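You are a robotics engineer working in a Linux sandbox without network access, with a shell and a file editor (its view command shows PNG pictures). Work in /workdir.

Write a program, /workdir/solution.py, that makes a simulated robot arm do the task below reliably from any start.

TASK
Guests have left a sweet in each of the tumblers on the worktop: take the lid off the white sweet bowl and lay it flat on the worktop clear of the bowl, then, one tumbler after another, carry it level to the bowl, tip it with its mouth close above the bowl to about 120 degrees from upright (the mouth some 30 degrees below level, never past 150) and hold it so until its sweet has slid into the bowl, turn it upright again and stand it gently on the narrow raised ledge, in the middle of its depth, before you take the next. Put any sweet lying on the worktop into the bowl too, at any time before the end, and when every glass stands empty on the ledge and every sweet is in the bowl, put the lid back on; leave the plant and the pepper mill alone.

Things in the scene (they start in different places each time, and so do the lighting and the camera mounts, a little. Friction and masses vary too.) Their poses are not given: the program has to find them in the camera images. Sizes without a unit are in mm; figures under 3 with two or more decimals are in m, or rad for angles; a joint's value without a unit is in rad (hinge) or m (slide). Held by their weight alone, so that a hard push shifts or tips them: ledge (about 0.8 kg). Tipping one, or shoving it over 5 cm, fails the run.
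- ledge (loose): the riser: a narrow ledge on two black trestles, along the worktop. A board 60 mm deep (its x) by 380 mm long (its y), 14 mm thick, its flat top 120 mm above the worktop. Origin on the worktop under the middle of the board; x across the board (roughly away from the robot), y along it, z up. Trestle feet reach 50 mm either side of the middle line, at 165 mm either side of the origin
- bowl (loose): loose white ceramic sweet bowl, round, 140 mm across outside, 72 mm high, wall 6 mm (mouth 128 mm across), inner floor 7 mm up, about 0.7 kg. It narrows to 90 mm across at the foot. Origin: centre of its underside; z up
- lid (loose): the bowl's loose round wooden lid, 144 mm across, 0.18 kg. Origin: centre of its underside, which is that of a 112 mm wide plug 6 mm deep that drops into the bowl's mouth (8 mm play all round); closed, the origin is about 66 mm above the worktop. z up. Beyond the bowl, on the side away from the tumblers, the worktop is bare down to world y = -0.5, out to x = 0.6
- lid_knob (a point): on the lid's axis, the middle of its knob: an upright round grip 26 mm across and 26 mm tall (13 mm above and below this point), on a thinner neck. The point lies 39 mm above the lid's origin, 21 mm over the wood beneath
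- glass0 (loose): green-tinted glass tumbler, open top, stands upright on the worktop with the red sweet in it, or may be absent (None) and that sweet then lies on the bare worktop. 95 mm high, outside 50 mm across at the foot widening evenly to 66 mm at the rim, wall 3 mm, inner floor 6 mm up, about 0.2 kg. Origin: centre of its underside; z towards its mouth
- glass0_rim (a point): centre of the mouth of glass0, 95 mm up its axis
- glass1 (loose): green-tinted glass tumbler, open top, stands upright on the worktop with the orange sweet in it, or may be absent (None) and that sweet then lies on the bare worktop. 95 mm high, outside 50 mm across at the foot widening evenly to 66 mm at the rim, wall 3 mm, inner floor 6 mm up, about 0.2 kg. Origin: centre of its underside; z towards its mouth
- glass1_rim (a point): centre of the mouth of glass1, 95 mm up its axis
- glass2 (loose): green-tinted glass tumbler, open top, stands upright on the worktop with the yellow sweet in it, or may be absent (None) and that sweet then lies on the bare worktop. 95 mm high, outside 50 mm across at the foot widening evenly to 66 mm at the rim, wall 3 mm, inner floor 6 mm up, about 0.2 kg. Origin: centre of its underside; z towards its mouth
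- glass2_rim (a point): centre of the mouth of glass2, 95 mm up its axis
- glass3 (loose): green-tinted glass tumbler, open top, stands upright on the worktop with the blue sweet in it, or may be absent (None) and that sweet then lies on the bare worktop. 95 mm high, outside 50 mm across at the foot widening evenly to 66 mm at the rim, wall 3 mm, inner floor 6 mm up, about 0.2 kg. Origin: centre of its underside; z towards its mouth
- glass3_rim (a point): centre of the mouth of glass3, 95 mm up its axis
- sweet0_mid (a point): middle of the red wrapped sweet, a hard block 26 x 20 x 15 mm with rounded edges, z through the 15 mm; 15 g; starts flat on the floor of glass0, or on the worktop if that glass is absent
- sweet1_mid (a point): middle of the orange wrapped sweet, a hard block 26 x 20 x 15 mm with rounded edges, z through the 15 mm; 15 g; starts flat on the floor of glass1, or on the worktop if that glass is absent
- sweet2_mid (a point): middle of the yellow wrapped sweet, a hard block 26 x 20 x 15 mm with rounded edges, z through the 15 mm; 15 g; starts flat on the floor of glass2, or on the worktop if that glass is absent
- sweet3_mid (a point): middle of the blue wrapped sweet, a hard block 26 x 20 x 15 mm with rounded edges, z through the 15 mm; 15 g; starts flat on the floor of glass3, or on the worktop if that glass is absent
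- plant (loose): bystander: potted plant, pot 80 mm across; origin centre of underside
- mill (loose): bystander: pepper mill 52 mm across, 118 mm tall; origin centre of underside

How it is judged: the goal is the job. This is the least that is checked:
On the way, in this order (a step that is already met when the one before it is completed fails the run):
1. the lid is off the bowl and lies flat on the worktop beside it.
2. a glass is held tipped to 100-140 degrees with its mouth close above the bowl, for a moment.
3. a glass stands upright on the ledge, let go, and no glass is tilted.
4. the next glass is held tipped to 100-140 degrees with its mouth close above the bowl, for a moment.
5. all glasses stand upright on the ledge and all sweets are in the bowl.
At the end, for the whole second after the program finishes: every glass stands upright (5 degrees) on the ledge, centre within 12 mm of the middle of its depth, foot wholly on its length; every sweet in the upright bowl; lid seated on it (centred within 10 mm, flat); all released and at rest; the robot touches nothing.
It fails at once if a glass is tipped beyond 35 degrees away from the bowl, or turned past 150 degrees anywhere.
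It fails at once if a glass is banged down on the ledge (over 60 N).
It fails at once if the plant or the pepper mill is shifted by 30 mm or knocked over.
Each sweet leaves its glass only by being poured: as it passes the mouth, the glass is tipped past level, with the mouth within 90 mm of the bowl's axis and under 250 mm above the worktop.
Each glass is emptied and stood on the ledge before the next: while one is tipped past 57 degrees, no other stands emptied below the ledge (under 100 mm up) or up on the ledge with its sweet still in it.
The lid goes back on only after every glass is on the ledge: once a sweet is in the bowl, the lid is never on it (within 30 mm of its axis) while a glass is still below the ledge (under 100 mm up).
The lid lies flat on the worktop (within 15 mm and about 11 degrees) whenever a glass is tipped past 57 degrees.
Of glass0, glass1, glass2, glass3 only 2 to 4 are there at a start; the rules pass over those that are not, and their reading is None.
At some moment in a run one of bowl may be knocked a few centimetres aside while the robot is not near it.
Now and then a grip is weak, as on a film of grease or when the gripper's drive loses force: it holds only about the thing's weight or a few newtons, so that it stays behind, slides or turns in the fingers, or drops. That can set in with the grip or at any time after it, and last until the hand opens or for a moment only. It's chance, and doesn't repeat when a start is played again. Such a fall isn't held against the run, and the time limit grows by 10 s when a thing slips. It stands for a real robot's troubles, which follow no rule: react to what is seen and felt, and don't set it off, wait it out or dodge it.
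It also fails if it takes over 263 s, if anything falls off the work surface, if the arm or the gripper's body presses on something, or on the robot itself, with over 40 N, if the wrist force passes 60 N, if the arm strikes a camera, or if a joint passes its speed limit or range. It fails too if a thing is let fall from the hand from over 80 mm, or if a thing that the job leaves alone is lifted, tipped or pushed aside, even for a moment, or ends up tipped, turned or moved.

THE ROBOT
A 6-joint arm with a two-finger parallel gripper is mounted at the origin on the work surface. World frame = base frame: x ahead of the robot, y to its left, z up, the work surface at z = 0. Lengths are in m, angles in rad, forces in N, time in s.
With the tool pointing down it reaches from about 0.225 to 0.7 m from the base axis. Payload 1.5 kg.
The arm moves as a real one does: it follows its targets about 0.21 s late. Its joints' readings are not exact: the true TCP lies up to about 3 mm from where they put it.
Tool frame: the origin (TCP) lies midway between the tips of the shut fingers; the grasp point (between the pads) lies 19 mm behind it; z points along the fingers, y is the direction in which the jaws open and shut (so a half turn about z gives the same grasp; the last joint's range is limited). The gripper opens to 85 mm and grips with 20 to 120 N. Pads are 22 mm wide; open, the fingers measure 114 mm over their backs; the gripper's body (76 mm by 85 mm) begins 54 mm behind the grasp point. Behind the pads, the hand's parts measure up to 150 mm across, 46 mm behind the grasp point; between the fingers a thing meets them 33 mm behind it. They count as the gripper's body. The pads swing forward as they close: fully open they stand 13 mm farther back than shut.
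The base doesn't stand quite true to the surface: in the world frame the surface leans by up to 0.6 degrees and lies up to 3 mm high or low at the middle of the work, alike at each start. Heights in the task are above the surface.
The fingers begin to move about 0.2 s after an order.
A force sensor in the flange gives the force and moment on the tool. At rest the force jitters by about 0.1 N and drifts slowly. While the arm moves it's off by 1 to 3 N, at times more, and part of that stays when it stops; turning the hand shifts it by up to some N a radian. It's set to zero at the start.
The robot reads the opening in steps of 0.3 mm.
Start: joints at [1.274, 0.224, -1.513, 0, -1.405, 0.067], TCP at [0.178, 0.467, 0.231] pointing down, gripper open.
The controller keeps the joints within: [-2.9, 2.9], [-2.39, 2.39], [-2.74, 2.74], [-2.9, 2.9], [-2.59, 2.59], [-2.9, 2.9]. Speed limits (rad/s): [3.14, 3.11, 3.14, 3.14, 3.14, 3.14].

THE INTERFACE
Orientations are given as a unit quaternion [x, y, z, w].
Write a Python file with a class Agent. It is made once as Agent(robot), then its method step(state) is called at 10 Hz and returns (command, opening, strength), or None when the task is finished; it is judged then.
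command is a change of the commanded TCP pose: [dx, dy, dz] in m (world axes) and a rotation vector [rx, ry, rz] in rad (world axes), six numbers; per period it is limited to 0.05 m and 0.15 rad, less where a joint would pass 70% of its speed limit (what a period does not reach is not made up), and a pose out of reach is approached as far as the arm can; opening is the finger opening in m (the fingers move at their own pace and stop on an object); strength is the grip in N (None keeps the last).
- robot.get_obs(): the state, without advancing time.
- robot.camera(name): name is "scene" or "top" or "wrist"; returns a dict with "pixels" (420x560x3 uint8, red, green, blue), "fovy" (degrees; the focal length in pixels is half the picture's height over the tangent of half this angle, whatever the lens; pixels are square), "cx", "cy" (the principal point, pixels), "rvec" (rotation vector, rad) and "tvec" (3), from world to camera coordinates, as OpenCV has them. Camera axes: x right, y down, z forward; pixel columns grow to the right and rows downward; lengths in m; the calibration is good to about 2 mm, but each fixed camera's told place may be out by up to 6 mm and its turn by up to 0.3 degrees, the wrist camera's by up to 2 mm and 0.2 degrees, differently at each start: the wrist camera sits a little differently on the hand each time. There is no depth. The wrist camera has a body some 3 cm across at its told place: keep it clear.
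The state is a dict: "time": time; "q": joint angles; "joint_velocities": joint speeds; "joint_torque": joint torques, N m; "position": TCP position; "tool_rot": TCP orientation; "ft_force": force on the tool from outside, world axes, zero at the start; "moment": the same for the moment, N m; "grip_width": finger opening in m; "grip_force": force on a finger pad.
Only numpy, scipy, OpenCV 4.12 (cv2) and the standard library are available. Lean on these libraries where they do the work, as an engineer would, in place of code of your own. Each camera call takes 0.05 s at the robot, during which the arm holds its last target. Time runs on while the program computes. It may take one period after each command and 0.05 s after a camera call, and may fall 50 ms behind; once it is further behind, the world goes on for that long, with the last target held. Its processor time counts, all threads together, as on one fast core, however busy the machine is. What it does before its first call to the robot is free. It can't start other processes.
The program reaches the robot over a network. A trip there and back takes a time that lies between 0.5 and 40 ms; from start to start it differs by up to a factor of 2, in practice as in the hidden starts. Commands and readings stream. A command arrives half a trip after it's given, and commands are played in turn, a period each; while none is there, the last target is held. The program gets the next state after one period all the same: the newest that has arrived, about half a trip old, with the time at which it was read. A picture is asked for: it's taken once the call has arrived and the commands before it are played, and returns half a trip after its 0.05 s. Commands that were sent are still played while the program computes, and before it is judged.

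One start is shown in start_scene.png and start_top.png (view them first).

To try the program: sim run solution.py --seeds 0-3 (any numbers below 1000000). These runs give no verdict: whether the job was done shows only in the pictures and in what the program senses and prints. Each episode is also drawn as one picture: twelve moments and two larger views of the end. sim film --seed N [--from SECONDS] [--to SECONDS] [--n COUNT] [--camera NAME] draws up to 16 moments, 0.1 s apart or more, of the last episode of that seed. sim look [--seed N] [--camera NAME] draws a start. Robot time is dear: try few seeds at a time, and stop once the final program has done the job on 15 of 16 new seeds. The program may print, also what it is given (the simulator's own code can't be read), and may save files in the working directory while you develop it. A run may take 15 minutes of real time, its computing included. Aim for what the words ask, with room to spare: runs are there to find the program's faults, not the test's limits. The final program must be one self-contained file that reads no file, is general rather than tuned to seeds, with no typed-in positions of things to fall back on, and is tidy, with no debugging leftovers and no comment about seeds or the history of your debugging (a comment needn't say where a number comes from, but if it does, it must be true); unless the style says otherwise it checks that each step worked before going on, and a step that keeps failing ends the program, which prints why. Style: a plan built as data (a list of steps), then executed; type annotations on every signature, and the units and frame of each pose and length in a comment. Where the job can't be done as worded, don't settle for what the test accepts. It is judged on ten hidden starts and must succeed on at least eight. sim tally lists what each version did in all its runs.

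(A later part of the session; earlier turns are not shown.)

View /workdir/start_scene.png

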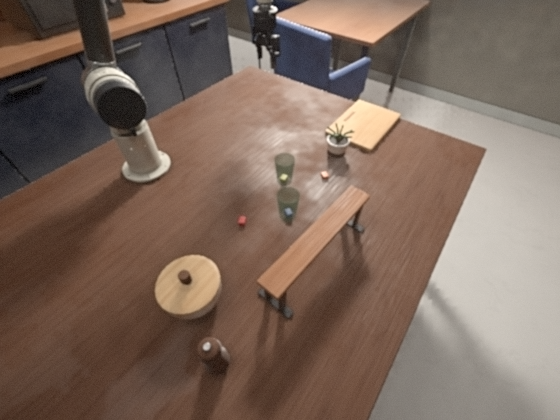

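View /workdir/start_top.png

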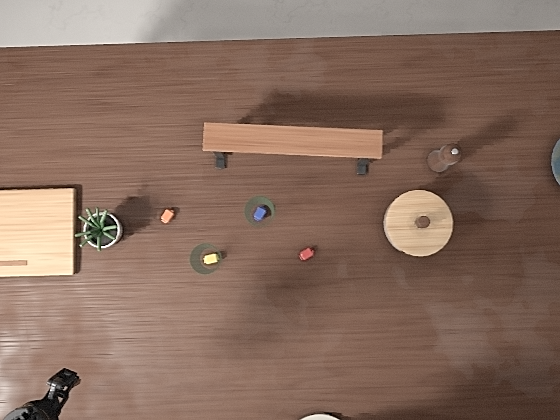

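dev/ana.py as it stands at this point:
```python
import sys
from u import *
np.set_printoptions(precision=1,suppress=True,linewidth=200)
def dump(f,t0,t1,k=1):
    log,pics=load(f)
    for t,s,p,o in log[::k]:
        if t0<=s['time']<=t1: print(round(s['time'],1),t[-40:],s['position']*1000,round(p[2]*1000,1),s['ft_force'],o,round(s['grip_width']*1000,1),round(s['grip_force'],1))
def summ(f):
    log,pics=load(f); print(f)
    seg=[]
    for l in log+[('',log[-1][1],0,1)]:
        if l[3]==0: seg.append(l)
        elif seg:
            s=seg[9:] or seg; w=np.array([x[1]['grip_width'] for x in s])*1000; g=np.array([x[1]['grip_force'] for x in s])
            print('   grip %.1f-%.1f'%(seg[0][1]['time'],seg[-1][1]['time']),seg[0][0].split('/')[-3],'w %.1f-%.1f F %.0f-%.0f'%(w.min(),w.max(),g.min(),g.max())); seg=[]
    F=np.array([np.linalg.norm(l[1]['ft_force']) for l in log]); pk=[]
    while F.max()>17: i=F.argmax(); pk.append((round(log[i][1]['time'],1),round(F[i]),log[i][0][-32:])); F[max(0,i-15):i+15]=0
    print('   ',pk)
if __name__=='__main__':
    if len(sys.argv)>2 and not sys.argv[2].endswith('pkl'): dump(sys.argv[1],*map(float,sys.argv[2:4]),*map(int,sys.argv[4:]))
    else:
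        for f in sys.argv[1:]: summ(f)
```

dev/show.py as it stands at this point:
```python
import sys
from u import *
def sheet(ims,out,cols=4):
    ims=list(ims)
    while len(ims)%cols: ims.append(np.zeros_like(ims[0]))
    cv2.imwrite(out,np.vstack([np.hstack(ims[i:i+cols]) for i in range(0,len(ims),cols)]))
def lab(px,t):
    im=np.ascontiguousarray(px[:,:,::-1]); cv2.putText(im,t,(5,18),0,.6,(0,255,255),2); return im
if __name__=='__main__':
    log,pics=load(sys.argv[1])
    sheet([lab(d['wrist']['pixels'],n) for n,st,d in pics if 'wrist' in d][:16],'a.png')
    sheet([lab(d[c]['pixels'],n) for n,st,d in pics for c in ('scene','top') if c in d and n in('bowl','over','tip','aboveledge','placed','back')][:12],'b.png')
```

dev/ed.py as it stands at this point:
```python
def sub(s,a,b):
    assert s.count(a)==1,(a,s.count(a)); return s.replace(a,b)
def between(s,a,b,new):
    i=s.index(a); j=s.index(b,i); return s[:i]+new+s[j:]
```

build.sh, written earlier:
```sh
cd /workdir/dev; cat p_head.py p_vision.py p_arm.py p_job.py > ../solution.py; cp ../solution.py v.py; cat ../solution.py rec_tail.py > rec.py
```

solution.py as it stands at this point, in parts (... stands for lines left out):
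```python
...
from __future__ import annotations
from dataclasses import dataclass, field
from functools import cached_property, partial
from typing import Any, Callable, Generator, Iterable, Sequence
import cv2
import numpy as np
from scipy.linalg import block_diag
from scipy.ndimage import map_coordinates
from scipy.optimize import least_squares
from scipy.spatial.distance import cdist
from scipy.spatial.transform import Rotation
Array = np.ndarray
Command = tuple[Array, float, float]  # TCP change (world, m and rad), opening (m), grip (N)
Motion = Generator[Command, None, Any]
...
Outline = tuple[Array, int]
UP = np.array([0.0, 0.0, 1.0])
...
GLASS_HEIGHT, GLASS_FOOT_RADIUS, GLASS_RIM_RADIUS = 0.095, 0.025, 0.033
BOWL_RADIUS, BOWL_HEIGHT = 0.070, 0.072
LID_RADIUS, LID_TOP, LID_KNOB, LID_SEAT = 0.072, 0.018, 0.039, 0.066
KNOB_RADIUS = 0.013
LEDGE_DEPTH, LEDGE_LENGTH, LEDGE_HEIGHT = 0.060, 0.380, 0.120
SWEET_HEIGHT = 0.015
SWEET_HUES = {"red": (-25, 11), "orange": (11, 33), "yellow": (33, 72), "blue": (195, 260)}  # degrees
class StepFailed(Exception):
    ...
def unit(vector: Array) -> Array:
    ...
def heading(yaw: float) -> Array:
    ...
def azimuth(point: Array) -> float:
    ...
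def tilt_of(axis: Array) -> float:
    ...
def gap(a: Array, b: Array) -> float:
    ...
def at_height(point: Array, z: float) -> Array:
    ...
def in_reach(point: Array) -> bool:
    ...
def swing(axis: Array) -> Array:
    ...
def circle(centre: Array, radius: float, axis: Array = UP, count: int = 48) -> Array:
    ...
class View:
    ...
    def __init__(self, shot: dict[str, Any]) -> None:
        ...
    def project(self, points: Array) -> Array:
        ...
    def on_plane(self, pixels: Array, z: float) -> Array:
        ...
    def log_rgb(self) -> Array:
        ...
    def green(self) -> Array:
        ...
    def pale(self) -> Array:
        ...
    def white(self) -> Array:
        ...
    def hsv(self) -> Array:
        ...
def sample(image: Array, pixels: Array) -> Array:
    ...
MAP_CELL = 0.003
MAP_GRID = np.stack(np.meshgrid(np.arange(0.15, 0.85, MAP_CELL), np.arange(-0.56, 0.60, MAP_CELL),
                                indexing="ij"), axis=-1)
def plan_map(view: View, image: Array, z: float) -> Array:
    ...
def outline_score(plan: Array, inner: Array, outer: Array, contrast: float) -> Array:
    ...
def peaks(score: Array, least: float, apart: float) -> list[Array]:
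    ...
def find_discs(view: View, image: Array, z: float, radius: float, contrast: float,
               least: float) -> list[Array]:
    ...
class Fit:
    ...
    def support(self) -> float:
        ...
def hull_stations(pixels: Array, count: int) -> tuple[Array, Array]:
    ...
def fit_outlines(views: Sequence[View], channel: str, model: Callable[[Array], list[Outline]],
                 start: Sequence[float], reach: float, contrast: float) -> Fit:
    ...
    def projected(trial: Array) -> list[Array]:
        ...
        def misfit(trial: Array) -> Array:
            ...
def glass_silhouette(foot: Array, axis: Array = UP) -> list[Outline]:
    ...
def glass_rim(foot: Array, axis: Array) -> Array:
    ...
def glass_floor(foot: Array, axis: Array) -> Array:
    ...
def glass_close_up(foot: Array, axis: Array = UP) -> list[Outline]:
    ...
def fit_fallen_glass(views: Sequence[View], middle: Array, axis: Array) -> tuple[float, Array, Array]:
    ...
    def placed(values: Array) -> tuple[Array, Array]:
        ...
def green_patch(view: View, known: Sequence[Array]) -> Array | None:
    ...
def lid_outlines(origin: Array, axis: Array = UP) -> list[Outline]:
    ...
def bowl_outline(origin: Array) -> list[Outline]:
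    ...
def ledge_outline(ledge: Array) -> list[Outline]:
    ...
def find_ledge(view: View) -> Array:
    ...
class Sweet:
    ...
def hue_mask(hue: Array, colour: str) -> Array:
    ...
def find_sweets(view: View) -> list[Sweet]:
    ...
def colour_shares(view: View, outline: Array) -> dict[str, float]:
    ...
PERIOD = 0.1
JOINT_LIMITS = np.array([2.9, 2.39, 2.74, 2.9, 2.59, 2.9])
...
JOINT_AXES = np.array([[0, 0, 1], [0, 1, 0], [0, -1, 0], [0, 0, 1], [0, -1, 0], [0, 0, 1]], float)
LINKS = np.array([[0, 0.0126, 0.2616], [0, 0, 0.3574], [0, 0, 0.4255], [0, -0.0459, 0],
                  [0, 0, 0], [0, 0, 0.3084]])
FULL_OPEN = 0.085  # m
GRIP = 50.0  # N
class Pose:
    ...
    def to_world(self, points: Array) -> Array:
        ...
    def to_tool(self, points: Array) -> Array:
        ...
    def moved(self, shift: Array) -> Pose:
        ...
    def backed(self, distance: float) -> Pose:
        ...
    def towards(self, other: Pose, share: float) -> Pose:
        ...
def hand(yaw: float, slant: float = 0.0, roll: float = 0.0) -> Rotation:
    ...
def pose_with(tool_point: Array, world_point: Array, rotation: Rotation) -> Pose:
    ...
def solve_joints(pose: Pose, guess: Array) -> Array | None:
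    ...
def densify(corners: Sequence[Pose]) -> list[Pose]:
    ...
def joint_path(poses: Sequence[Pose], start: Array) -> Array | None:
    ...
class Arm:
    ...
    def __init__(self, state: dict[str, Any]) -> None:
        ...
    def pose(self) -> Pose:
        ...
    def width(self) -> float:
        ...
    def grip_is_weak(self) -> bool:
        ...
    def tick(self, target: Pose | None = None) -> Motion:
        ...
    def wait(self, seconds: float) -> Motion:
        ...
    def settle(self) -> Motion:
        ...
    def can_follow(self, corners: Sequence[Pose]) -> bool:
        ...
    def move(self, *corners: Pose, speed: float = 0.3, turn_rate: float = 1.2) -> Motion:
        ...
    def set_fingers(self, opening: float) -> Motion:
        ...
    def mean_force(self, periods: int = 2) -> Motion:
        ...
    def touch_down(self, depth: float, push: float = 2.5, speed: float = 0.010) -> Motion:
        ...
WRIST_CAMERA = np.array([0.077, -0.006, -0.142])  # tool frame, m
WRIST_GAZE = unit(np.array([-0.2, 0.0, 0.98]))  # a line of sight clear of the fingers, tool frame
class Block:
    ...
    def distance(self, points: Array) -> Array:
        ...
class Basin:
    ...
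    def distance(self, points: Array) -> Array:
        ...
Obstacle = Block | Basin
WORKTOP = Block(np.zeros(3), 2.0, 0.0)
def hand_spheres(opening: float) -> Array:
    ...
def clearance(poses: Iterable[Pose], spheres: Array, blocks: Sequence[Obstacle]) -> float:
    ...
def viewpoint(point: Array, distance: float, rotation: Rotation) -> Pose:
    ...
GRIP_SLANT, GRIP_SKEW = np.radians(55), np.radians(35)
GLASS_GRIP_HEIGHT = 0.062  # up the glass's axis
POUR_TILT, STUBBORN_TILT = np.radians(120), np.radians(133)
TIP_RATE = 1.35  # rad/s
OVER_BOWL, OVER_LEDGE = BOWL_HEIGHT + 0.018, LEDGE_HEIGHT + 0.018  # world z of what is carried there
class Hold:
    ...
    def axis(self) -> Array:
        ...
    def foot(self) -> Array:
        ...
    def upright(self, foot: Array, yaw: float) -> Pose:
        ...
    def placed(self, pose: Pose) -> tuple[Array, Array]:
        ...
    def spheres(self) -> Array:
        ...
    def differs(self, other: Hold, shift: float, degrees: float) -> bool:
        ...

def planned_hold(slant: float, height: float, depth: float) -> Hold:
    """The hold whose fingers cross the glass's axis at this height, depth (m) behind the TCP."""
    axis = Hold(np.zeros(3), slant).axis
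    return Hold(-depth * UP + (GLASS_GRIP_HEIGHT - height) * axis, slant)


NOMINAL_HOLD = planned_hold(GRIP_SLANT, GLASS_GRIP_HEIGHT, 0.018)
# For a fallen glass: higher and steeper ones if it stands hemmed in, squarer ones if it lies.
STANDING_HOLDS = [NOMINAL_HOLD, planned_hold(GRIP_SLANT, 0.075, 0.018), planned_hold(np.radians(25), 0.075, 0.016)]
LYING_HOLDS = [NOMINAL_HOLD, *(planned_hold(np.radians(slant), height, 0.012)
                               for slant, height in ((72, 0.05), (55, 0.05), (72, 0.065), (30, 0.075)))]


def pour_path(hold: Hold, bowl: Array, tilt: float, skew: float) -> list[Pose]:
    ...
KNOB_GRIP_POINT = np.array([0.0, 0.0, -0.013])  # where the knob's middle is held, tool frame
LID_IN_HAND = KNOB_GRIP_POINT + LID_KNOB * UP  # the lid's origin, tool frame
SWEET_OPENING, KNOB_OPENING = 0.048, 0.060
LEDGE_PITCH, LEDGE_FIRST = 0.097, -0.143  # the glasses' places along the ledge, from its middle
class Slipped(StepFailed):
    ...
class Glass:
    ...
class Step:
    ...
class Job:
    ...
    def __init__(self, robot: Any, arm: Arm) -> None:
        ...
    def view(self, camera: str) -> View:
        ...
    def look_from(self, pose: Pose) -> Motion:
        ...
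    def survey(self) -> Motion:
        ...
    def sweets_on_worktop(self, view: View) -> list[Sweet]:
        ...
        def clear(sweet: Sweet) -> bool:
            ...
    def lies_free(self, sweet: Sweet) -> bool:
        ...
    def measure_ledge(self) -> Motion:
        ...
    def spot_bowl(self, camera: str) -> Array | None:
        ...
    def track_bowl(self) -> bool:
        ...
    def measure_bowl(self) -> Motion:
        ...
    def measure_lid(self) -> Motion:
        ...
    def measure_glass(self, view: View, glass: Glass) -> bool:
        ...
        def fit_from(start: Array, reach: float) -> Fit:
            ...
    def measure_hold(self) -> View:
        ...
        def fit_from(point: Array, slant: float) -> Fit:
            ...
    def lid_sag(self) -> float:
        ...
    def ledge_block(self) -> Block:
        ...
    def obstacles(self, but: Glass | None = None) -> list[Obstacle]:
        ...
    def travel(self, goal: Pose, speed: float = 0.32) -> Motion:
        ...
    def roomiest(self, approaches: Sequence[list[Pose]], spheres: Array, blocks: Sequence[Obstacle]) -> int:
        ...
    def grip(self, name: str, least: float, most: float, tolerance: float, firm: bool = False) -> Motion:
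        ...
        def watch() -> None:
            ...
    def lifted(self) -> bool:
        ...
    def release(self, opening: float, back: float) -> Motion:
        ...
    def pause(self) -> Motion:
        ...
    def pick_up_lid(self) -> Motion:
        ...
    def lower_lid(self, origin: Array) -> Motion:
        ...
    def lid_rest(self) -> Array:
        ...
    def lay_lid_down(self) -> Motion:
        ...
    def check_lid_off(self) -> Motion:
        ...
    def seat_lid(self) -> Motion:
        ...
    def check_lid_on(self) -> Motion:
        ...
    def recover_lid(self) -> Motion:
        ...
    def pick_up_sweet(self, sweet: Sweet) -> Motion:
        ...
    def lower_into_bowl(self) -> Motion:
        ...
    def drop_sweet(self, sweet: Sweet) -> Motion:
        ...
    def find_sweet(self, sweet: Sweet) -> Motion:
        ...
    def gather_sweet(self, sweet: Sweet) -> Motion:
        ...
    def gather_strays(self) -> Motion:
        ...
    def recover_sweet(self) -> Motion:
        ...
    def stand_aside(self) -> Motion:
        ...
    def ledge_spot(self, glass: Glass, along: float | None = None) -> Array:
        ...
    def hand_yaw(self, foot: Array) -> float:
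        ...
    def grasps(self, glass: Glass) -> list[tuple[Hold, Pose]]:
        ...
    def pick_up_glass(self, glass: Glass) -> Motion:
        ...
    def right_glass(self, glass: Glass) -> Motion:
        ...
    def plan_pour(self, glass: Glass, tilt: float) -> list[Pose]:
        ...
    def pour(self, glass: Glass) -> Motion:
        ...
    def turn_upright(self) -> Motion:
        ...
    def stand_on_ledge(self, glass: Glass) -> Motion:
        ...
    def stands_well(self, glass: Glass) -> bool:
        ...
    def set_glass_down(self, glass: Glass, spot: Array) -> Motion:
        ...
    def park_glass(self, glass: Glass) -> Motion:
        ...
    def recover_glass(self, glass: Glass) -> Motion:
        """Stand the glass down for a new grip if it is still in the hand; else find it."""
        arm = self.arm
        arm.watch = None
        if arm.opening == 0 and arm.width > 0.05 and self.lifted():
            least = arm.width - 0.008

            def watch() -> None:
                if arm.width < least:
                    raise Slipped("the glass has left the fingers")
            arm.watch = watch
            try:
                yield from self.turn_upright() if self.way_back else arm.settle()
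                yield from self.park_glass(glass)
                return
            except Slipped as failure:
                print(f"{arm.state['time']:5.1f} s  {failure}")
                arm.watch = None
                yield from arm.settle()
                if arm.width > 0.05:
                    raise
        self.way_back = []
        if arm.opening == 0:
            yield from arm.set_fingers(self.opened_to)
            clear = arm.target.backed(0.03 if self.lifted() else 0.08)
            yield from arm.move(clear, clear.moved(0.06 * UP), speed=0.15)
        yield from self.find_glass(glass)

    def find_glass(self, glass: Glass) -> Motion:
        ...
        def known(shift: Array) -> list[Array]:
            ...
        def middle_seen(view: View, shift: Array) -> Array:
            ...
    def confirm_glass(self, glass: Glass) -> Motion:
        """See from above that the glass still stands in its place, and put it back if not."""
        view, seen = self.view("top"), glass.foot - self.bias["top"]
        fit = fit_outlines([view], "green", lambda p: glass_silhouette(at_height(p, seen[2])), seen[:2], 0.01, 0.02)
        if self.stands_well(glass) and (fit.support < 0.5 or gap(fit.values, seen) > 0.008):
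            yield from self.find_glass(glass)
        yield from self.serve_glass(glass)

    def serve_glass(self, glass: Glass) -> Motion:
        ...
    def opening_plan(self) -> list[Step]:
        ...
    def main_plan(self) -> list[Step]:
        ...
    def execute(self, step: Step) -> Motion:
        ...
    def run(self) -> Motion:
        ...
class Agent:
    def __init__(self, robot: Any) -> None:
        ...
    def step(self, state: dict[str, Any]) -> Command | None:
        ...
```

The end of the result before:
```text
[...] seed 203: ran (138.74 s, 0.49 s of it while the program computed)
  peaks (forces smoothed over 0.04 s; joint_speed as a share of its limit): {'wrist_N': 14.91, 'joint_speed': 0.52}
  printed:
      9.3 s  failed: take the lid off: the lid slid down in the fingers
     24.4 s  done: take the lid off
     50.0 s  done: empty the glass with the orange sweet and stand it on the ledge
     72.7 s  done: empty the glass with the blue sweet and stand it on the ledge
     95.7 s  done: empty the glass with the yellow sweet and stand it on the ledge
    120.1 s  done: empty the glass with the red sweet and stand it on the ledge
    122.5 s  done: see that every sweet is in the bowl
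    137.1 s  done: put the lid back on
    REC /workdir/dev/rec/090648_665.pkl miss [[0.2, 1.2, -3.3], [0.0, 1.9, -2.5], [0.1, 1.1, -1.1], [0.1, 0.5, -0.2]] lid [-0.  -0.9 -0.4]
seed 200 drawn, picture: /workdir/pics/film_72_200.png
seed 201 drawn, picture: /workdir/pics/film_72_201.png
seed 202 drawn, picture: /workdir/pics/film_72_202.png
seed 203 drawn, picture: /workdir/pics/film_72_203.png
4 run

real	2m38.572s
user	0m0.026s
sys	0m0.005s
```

```bash
cd /workdir/dev; wc p_*.py; grep -n "def \|^class " ../solution.py | awk '{print $2,$3}' | cut -d'(' -f1 | sort | uniq -d; python3 ana.py rec/0906*.pkl; python3 ana.py rec/090618_577.pkl 91.4 95 ; python3 ana.py rec/090618_634.pkl 115 117.2 2
```

View /workdir/pics/film_72_202.png

```text
  181   904  7959 p_arm.py
   87   455  3212 p_head.py
  922  5295 48491 p_job.py
  286  1631 13707 p_vision.py
 1476  8285 73369 total
def __init__
def distance
def fit_from
def placed
def watch
rec/090618_577.pkl
   grip 7.8-14.8 grip w 24.6-24.6 F 49-50
   grip 30.7-37.1 grip w 18.4-18.4 F 52-54
   grip 44.9-62.2 grip w 59.7-59.7 F 53-54
   grip 68.0-85.2 grip w 60.7-60.7 F 54-54
   grip 91.7-92.2 grip w 61.1-85.0 F 0-54
   grip 104.3-122.2 grip w 60.0-60.0 F 53-54
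   grip 130.5-137.5 grip w 24.6-24.6 F 49-50
    []
rec/090618_634.pkl
   grip 7.7-14.8 grip w 24.6-24.6 F 49-50
   grip 28.9-34.6 grip w 18.4-18.4 F 52-54
   grip 42.2-59.0 grip w 61.1-61.1 F 53-54
   grip 65.0-82.1 grip w 61.1-61.1 F 54-54
   grip 89.6-106.6 grip w 60.0-60.0 F 53-54
   grip 114.9-117.0 grip w 0.0-25.3 F 0-49
   grip 122.2-129.4 grip w 24.6-24.6 F 49-50
    []
rec/090627_399.pkl
   grip 7.7-14.9 grip w 24.6-24.6 F 49-50
   grip 24.4-41.8 grip w 61.1-61.1 F 54-54
   grip 47.6-64.7 grip w 61.1-61.1 F 54-54
   grip 70.7-88.1 grip w 61.1-61.1 F 54-54
   grip 95.5-112.6 grip w 61.1-61.1 F 54-55
   grip 121.0-122.8 grip w 0.0-25.7 F 0-5
   grip 128.1-135.6 grip w 24.6-24.6 F 49-50
    []
rec/090648_665.pkl
   grip 7.6-9.6 grip w 23.6-25.3 F 5-49
   grip 14.2-21.4 grip w 24.6-24.6 F 48-51
   grip 31.0-47.9 grip w 60.4-60.7 F 54-55
   grip 53.8-70.6 grip w 59.7-60.0 F 53-54
   grip 76.7-93.6 grip w 60.4-60.4 F 53-54
   grip 101.1-118.0 grip w 60.4-60.4 F 53-54
   grip 126.5-134.1 grip w 24.6-24.6 F 49-50
    []
91.4 serve_glass/pick_up_glass/settle/wait [516.4 339.9  55. ] 51.7 [-0.6 -1.2  0.2] 0.085 85.0 0.0
91.5 serve_glass/pick_up_glass/settle/wait [517.5 342.3  53.2] 51.7 [-0.5 -1.   0.2] 0.085 85.0 0.0
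91.6 serve_glass/pick_up_glass/settle/wait [518.1 343.3  52.6] 51.7 [-0.5 -0.4  0.7] 0.085 85.0 0.0
91.7 lass/pick_up_glass/grip/set_fingers/wait [518.4 343.7  52.5] 51.7 [-1.2 -0.8  0.6] 0.0 85.0 0.0
91.8 lass/pick_up_glass/grip/set_fingers/wait [518.5 343.8  52.5] 51.7 [-1.4 -0.8  0.7] 0.0 85.0 0.0
91.9 lass/pick_up_glass/grip/set_fingers/wait [518.5 343.9  52.4] 51.7 [-1.1 -0.8  0.5] 0.0 85.0 0.0
92.0 lass/pick_up_glass/grip/set_fingers/wait [518.5 343.9  52.3] 51.7 [-1.1 -0.6  0.5] 0.0 73.9 0.0
92.1 rve_glass/pick_up_glass/grip/set_fingers [519.1 344.1  52.9] 51.7 [ 2.1 -1.1  5.5] 0.0 61.1 53.0
92.2 serve_glass/pick_up_glass/move [519.3 344.2  53. ] 52.3 [-1.1 -0.8  0.7] 0.0 61.1 53.8
92.3 recover_glass/set_fingers/wait [519.4 344.1  52.7] 52.3 [ 0.5 -1.2 -1.2] 0.085 58.3 53.3
92.4 recover_glass/set_fingers/wait [519.3 344.1  52.7] 52.3 [-0.  -1.2 -0.9] 0.085 58.3 53.5
92.5 recover_glass/set_fingers/wait [519.3 344.1  52.6] 52.3 [-0.5 -1.4 -1.5] 0.085 58.3 53.5
92.6 recover_glass/set_fingers/wait [519.3 344.2  52.7] 52.3 [-0.6 -1.4  1. ] 0.085 70.1 0.0
92.7 recover_glass/set_fingers [519.3 344.2  52.7] 52.3 [-0.8 -1.5  0.8] 0.085 83.3 0.0
92.8 recover_glass/set_fingers [519.1 344.1  52.5] 52.3 [-0.7 -1.4  1. ] 0.085 85.0 0.0
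92.9 recover_glass/move [519.  344.   52.4] 52.7 [-0.9 -1.3  1. ] 0.085 85.0 0.0
93.0 recover_glass/move [519.  343.9  52.3] 54.5 [-1.1 -0.9  0.8] 0.085 85.0 0.0
93.1 recover_glass/move [518.9 343.9  52.2] 58.6 [-0.7 -1.   1. ] 0.085 85.0 0.0
93.2 recover_glass/move [518.8 343.7  52.8] 64.8 [-0.7 -0.7  0.7] 0.085 85.0 0.0
93.3 recover_glass/move [517.  342.3  55.1] 72.4 [-1.2  0.2  0.4] 0.085 85.0 0.0
93.4 recover_glass/move [514.1 337.   59.2] 80.4 [-0.7  0.1 -0.3] 0.085 85.0 0.0
93.5 recover_glass/move [511.2 328.5  65.3] 88.4 [-0.5 -0.1 -0.1] 0.085 85.0 0.0
93.6 recover_glass/move [507.8 318.5  72.7] 96.4 [-1.   0.2  0.2] 0.085 85.0 0.0
93.7 recover_glass/move [504.  308.   80.6] 109.2 [ 0.5 -0.3 -0.5] 0.085 85.0 0.0
93.8 recover_glass/move [499.9 297.4  88.6] 123.2 [-1.  -0.5  1. ] 0.085 85.0 0.0
93.9 recover_glass/move [496.5 289.2  97.7] 136.4 [-0.7 -0.9 -0.2] 0.085 85.0 0.0
94.0 recover_glass/move [495.  285.2 109.4] 147.2 [-0.6 -0.6 -0.2] 0.085 85.0 0.0
94.1 recover_glass/move [494.3 283.6 122.3] 154.2 [-1.  -1.5  0.7] 0.085 85.0 0.0
94.2 recover_glass/move [493.4 282.1 133.9] 157.4 [-1.4 -0.5  1.1] 0.085 85.0 0.0
94.3 recover_glass/move [492.4 280.8 143. ] 158.2 [ 0.2 -0.9  0. ] 0.085 85.0 0.0
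94.4 glass/find_glass/stand_aside/travel/move [492.2 280.1 149.6] 159.9 [-0.5 -0.9  0.2] 0.085 85.0 0.0
94.5 glass/find_glass/stand_aside/travel/move [493.2 280.8 154.6] 167.0 [-0.8 -0.9  0.1] 0.085 85.0 0.0
94.6 glass/find_glass/stand_aside/travel/move [493.4 281.7 157.2] 182.7 [-0.7 -0.3  0.4] 0.085 85.0 0.0
94.7 glass/find_glass/stand_aside/travel/move [493.1 282.4 160.5] 207.0 [-1.  -0.8 -1. ] 0.085 85.0 0.0
94.8 glass/find_glass/stand_aside/travel/move [493.  282.8 168.7] 236.7 [-0.5 -0.8 -1.3] 0.085 85.0 0.0
94.9 glass/find_glass/stand_aside/travel/move [493.1 283.  183.8] 250.0 [-1.3 -0.7 -0.4] 0.085 85.0 0.0
95.0 glass/find_glass/stand_aside/travel/move [493.2 283.3 205.9] 250.0 [-1.2  0.2 -0. ] 0.085 85.0 0.0
115.2 pick_up_lid/grip/set_fingers/wait [ 387.3 -417.5   27.1] 26.4 [0.3 0.1 0.1] 0.0 47.9 0.0
115.4 pick_up_lid/grip/set_fingers [ 387.4 -417.6   27.2] 26.4 [1.3 2.  9.8] 0.0 24.6 48.6
115.6 pick_up_lid/move [ 387.4 -417.6   27.2] 29.7 [1.1 1.7 9.4] 0.0 24.6 48.6
115.8 pick_up_lid/move [ 387.4 -417.6   27.2] 44.8 [1.4 1.9 9.5] 0.0 24.6 48.6
116.0 pick_up_lid/move [ 385.  -415.4   30.4] 67.8 [-0.   0.5 -3.5] 0.0 24.6 49.1
116.2 pick_up_lid/move [ 385.9 -416.2   52.8] 91.4 [ 1.2 -0.3 -3.1] 0.0 24.6 49.1
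116.4 pick_up_lid/move [ 387.1 -417.3   78.2] 111.7 [ 0.5  0.  -2.8] 0.0 24.6 49.0
116.6 pick_up_lid/move [ 387.3 -417.6  101.1] 120.4 [-0.  -0.2 -2.4] 0.0 25.3 16.4
116.8 recover_lid/settle/wait [ 387.5 -417.8  116.3] 121.0 [ 0.1  0.6 -1.3] 0.0 5.9 0.0
117.0 recover_lid/settle/wait [ 387.2 -417.5  120.6] 121.0 [-0.3  0.1 -0.9] 0.0 0.0 0.0
117.2 recover_lid/release/set_fingers/wait [ 387.1 -417.4  121.2] 121.0 [-0.1  0.3 -0.8] 0.06 0.0 0.0
```

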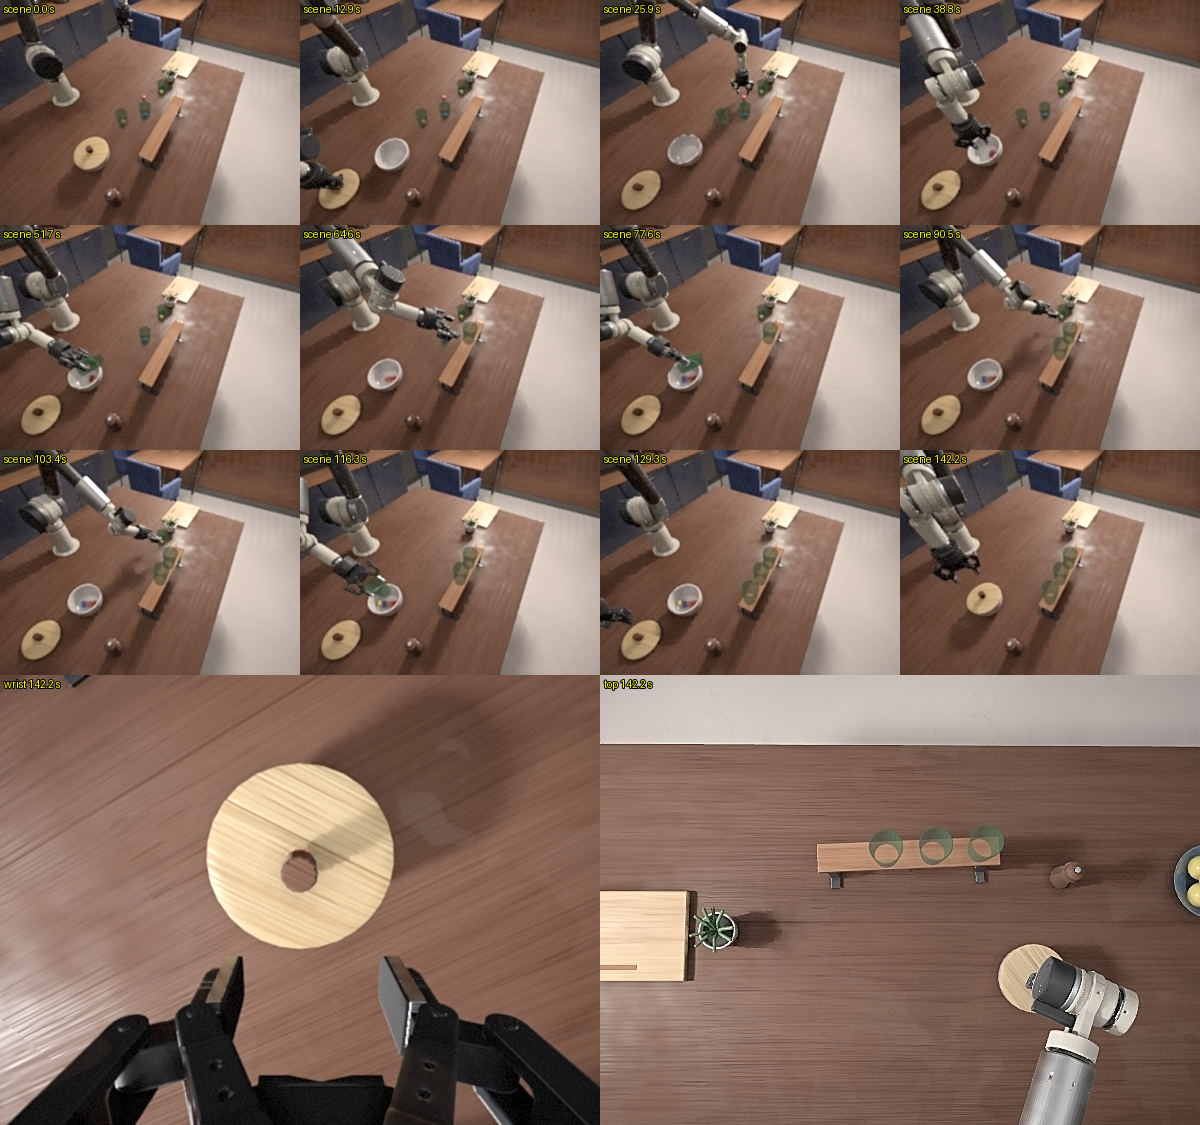

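```bash
cd /workdir/dev; cat > t10.py <<'E'
from show import *
from v import *
np.set_printoptions(precision=1,suppress=True,linewidth=170)
def holds(f,t0=0,t1=999):
    log,pics=load(f); out=[]
    for n,st,d in pics:
        if n.startswith('measure_hold') and t0<st['time']<t1:
            v=View(d['wrist']); P=Pose(st['position'],R.from_quat(st['tool_rot']))
            F=fit_outlines([v],'green',lambda p:glass_close_up(*Hold(p[:3],p[3]).placed(P)),[*NOMINAL_HOLD.point,GRIP_SLANT],.006,.025)
            out.append((st['time'],n,F,st['grip_width'],v))
    return out
if __name__=='__main__':
    ims=[]
    for t,n,F,w,v in holds('rec/085233_929.pkl',74,82)+holds('rec/085233_929.pkl',112,123):
        print(round(t,1),n,F.values[:3]*1000,np.degrees(F.values[3]).round(1),F.supports*100,w); ims.append(lab(v.rgb,'%.1f'%t))
    sheet(ims[-4:],'a.png')
    A=[]
    for f in glob.glob('rec/0906*'):
        A+=[(*F.values[:3]*1000,np.degrees(F.values[3]),F.support*100) for t,n,F,w,v in holds(f)]
    print(np.min(A,0),np.max(A,0))
E
python3 t10.py
```

View /workdir/dev/a.png

```text
74.4 measure_hold<pick_up_glass [  0.3  -0.1 -18.7] 55.3 [90.  80.  36.2] 0.060030999999999994
76.6 measure_hold<pour [  0.2   0.3 -18.8] 55.3 [80.  82.5 36.2] 0.060030999999999994
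80.2 measure_hold<turn_upright [  2.3   0.2 -15.4] 58.1 [85.  86.2 26.2] 0.059336999999999994
80.2 measure_hold<park_glass [  2.5   0.2 -15.5] 58.1 [88.8 86.2 26.2] 0.059336999999999994
114.5 measure_hold<pick_up_glass [ -0.9   0.6 -15.7] 55.5 [91.2 82.5 35. ] 0.060030999999999994
116.3 measure_hold<pick_up_glass [ -0.7   0.6 -15.8] 55.4 [87.5 83.8 35. ] 0.060030999999999994
118.6 measure_hold<park_glass [  5.    0.3 -13.1] 62.7 [88.8 82.5 23.8] 0.058295999999999994
120.2 measure_hold<set_glass_down [  5.    0.2 -13.1] 62.8 [90. 80. 20.] 0.058295999999999994
[ -2.1  -1.  -18.6  51.4  65. ] [  0.8   0.7 -12.1  55.8  95. ]
```

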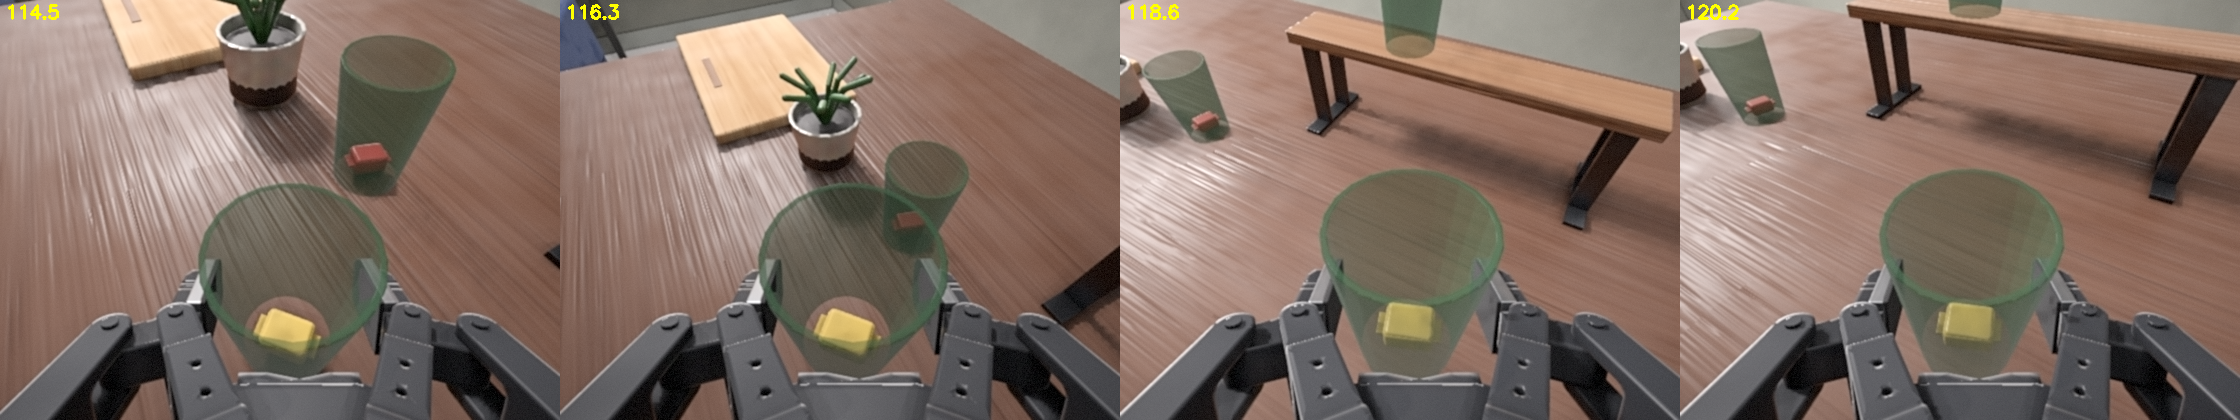

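```bash
cd /workdir/dev; python3 - <<'E'
from ed import *
s=open('p_job.py').read()
s=sub(s,"NOMINAL_HOLD = planned_hold(GRIP_SLANT, GLASS_GRIP_HEIGHT, 0.018)","NOMINAL_HOLD = planned_hold(GRIP_SLANT, GLASS_GRIP_HEIGHT, 0.019)")
s=between(s,"        if arm.opening == 0:\n            yield from arm.set_fingers(self.opened_to)","        yield from self.find_glass(glass)",'''        if arm.opening == 0 and not self.lifted():
            yield from self.release(self.opened_to, 0.08)
            return
        if arm.opening == 0:
            yield from self.release(self.opened_to, 0.03)
            yield from arm.move(arm.target.moved(0.06 * UP), speed=0.15)
''')
open('p_job.py','w').write(s)
E
. ./build.sh
early='
_mp=Job.main_plan
Job.main_plan=lambda s:[p for p in _mp(s) if "lid" in p.name or "measure" in p.name]
'
mk i1.py "[('lay_lid_down/lower_lid/move',7,6,.03),('seat_lid/lower_lid/move',8,6,.03)]"; echo "$early" >> i1.py
mk i2.py "[('lay_lid_down/lower_lid/move',4,6,.03),('seat_lid/lower_lid/move',6,6,.03)]"; echo "$early" >> i2.py
cd ..; sim run dev/i1.py --seeds 5 > dev/o1 & sim run dev/i2.py --seeds 6 > dev/o2 ; wait; cat dev/o1 dev/o2
```

```text
seed 5: ran (60.8 s, 0.82 s of it while the program computed)
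  peaks (forces smoothed over 0.04 s; joint_speed as a share of its limit): {'wrist_N': 13.31, 'joint_speed': 0.21}
  printed:
      0.1 s  done: survey the worktop
      3.3 s  done: measure the ledge
    INJECT 10.1 ('lay_lid_down/lower_lid/move', 7, 6, 0.03)
     10.4 s  failed: take the lid off: the lid's knob slips in the fingers
     26.4 s  done: take the lid off
     28.5 s  done: measure the bowl
     33.7 s  failed: put the lid back on: the lid's knob slips in the fingers
    INJECT 42.5 ('seat_lid/lower_lid/move', 8, 6, 0.03)
     42.9 s  failed: put the lid back on: the lid's knob slips in the fingers
     59.2 s  done: put the lid back on
    REC /workdir/dev/rec/090833_333.pkl miss [[-235.0, 190.0, -120.0], [-137.1, 404.6, -120.0]] lid [-0.1 -1.   0.2]
seed 5 drawn, picture: /workdir/pics/film_73_5.png
1 run
seed 6: ran (52.93 s, 0.83 s of it while the program computed)
  peaks (forces smoothed over 0.04 s; joint_speed as a share of its limit): {'wrist_N': 10.5, 'joint_speed': 0.21}
  printed:
      0.1 s  done: survey the worktop
      3.4 s  done: measure the ledge
    INJECT 9.7 ('lay_lid_down/lower_lid/move', 4, 6, 0.03)
     10.0 s  failed: take the lid off: the lid's knob slips in the fingers
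     26.0 s  done: take the lid off
     28.1 s  done: measure the bowl
    INJECT 34.7 ('seat_lid/lower_lid/move', 6, 6, 0.03)
     35.0 s  failed: put the lid back on: the lid's knob slips in the fingers
     51.3 s  done: put the lid back on
    REC /workdir/dev/rec/090821_106.pkl miss [[-248.3, -165.2, -120.0], [-156.3, 8.0, -120.0], [-226.3, 211.7, -120.0], [-130.3, 423.8, -120.0]] lid [-0.3 -0.9 -0.4]
seed 6 drawn, picture: /workdir/pics/film_74_6.png
1 run
```

```bash
cd /workdir/dev; python3 - <<'E'
from show import *
ims=[]
for f in ('rec/090833_333.pkl','rec/090821_106.pkl'):
    log,pics=load(f)
    ims+=[lab(d['wrist']['pixels'],'%.1f'%st['time']) for n,st,d in pics if n=='look_from<measure_lid']
sheet([cv2.resize(i,None,fx=.55,fy=.55) for i in ims],'a.png',6)
E
python3 ana.py rec/090833_333.pkl rec/090821_106.pkl
```

View /workdir/dev/a.png

```text
rec/090833_333.pkl
   grip 7.7-10.8 grip w 24.6-54.5 F 0-49
   grip 16.7-23.5 grip w 24.6-24.6 F 48-50
   grip 32.3-34.1 grip w 0.0-25.7 F 0-6
   grip 39.4-43.4 grip w 24.6-54.5 F 0-49
   grip 49.4-56.2 grip w 24.6-24.6 F 48-50
    []
rec/090821_106.pkl
   grip 7.5-10.4 grip w 24.6-54.5 F 0-49
   grip 16.5-22.9 grip w 24.6-25.3 F 13-50
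   grip 31.8-35.4 grip w 24.6-54.5 F 0-49
   grip 41.5-48.3 grip w 24.6-24.6 F 49-50
    []
```

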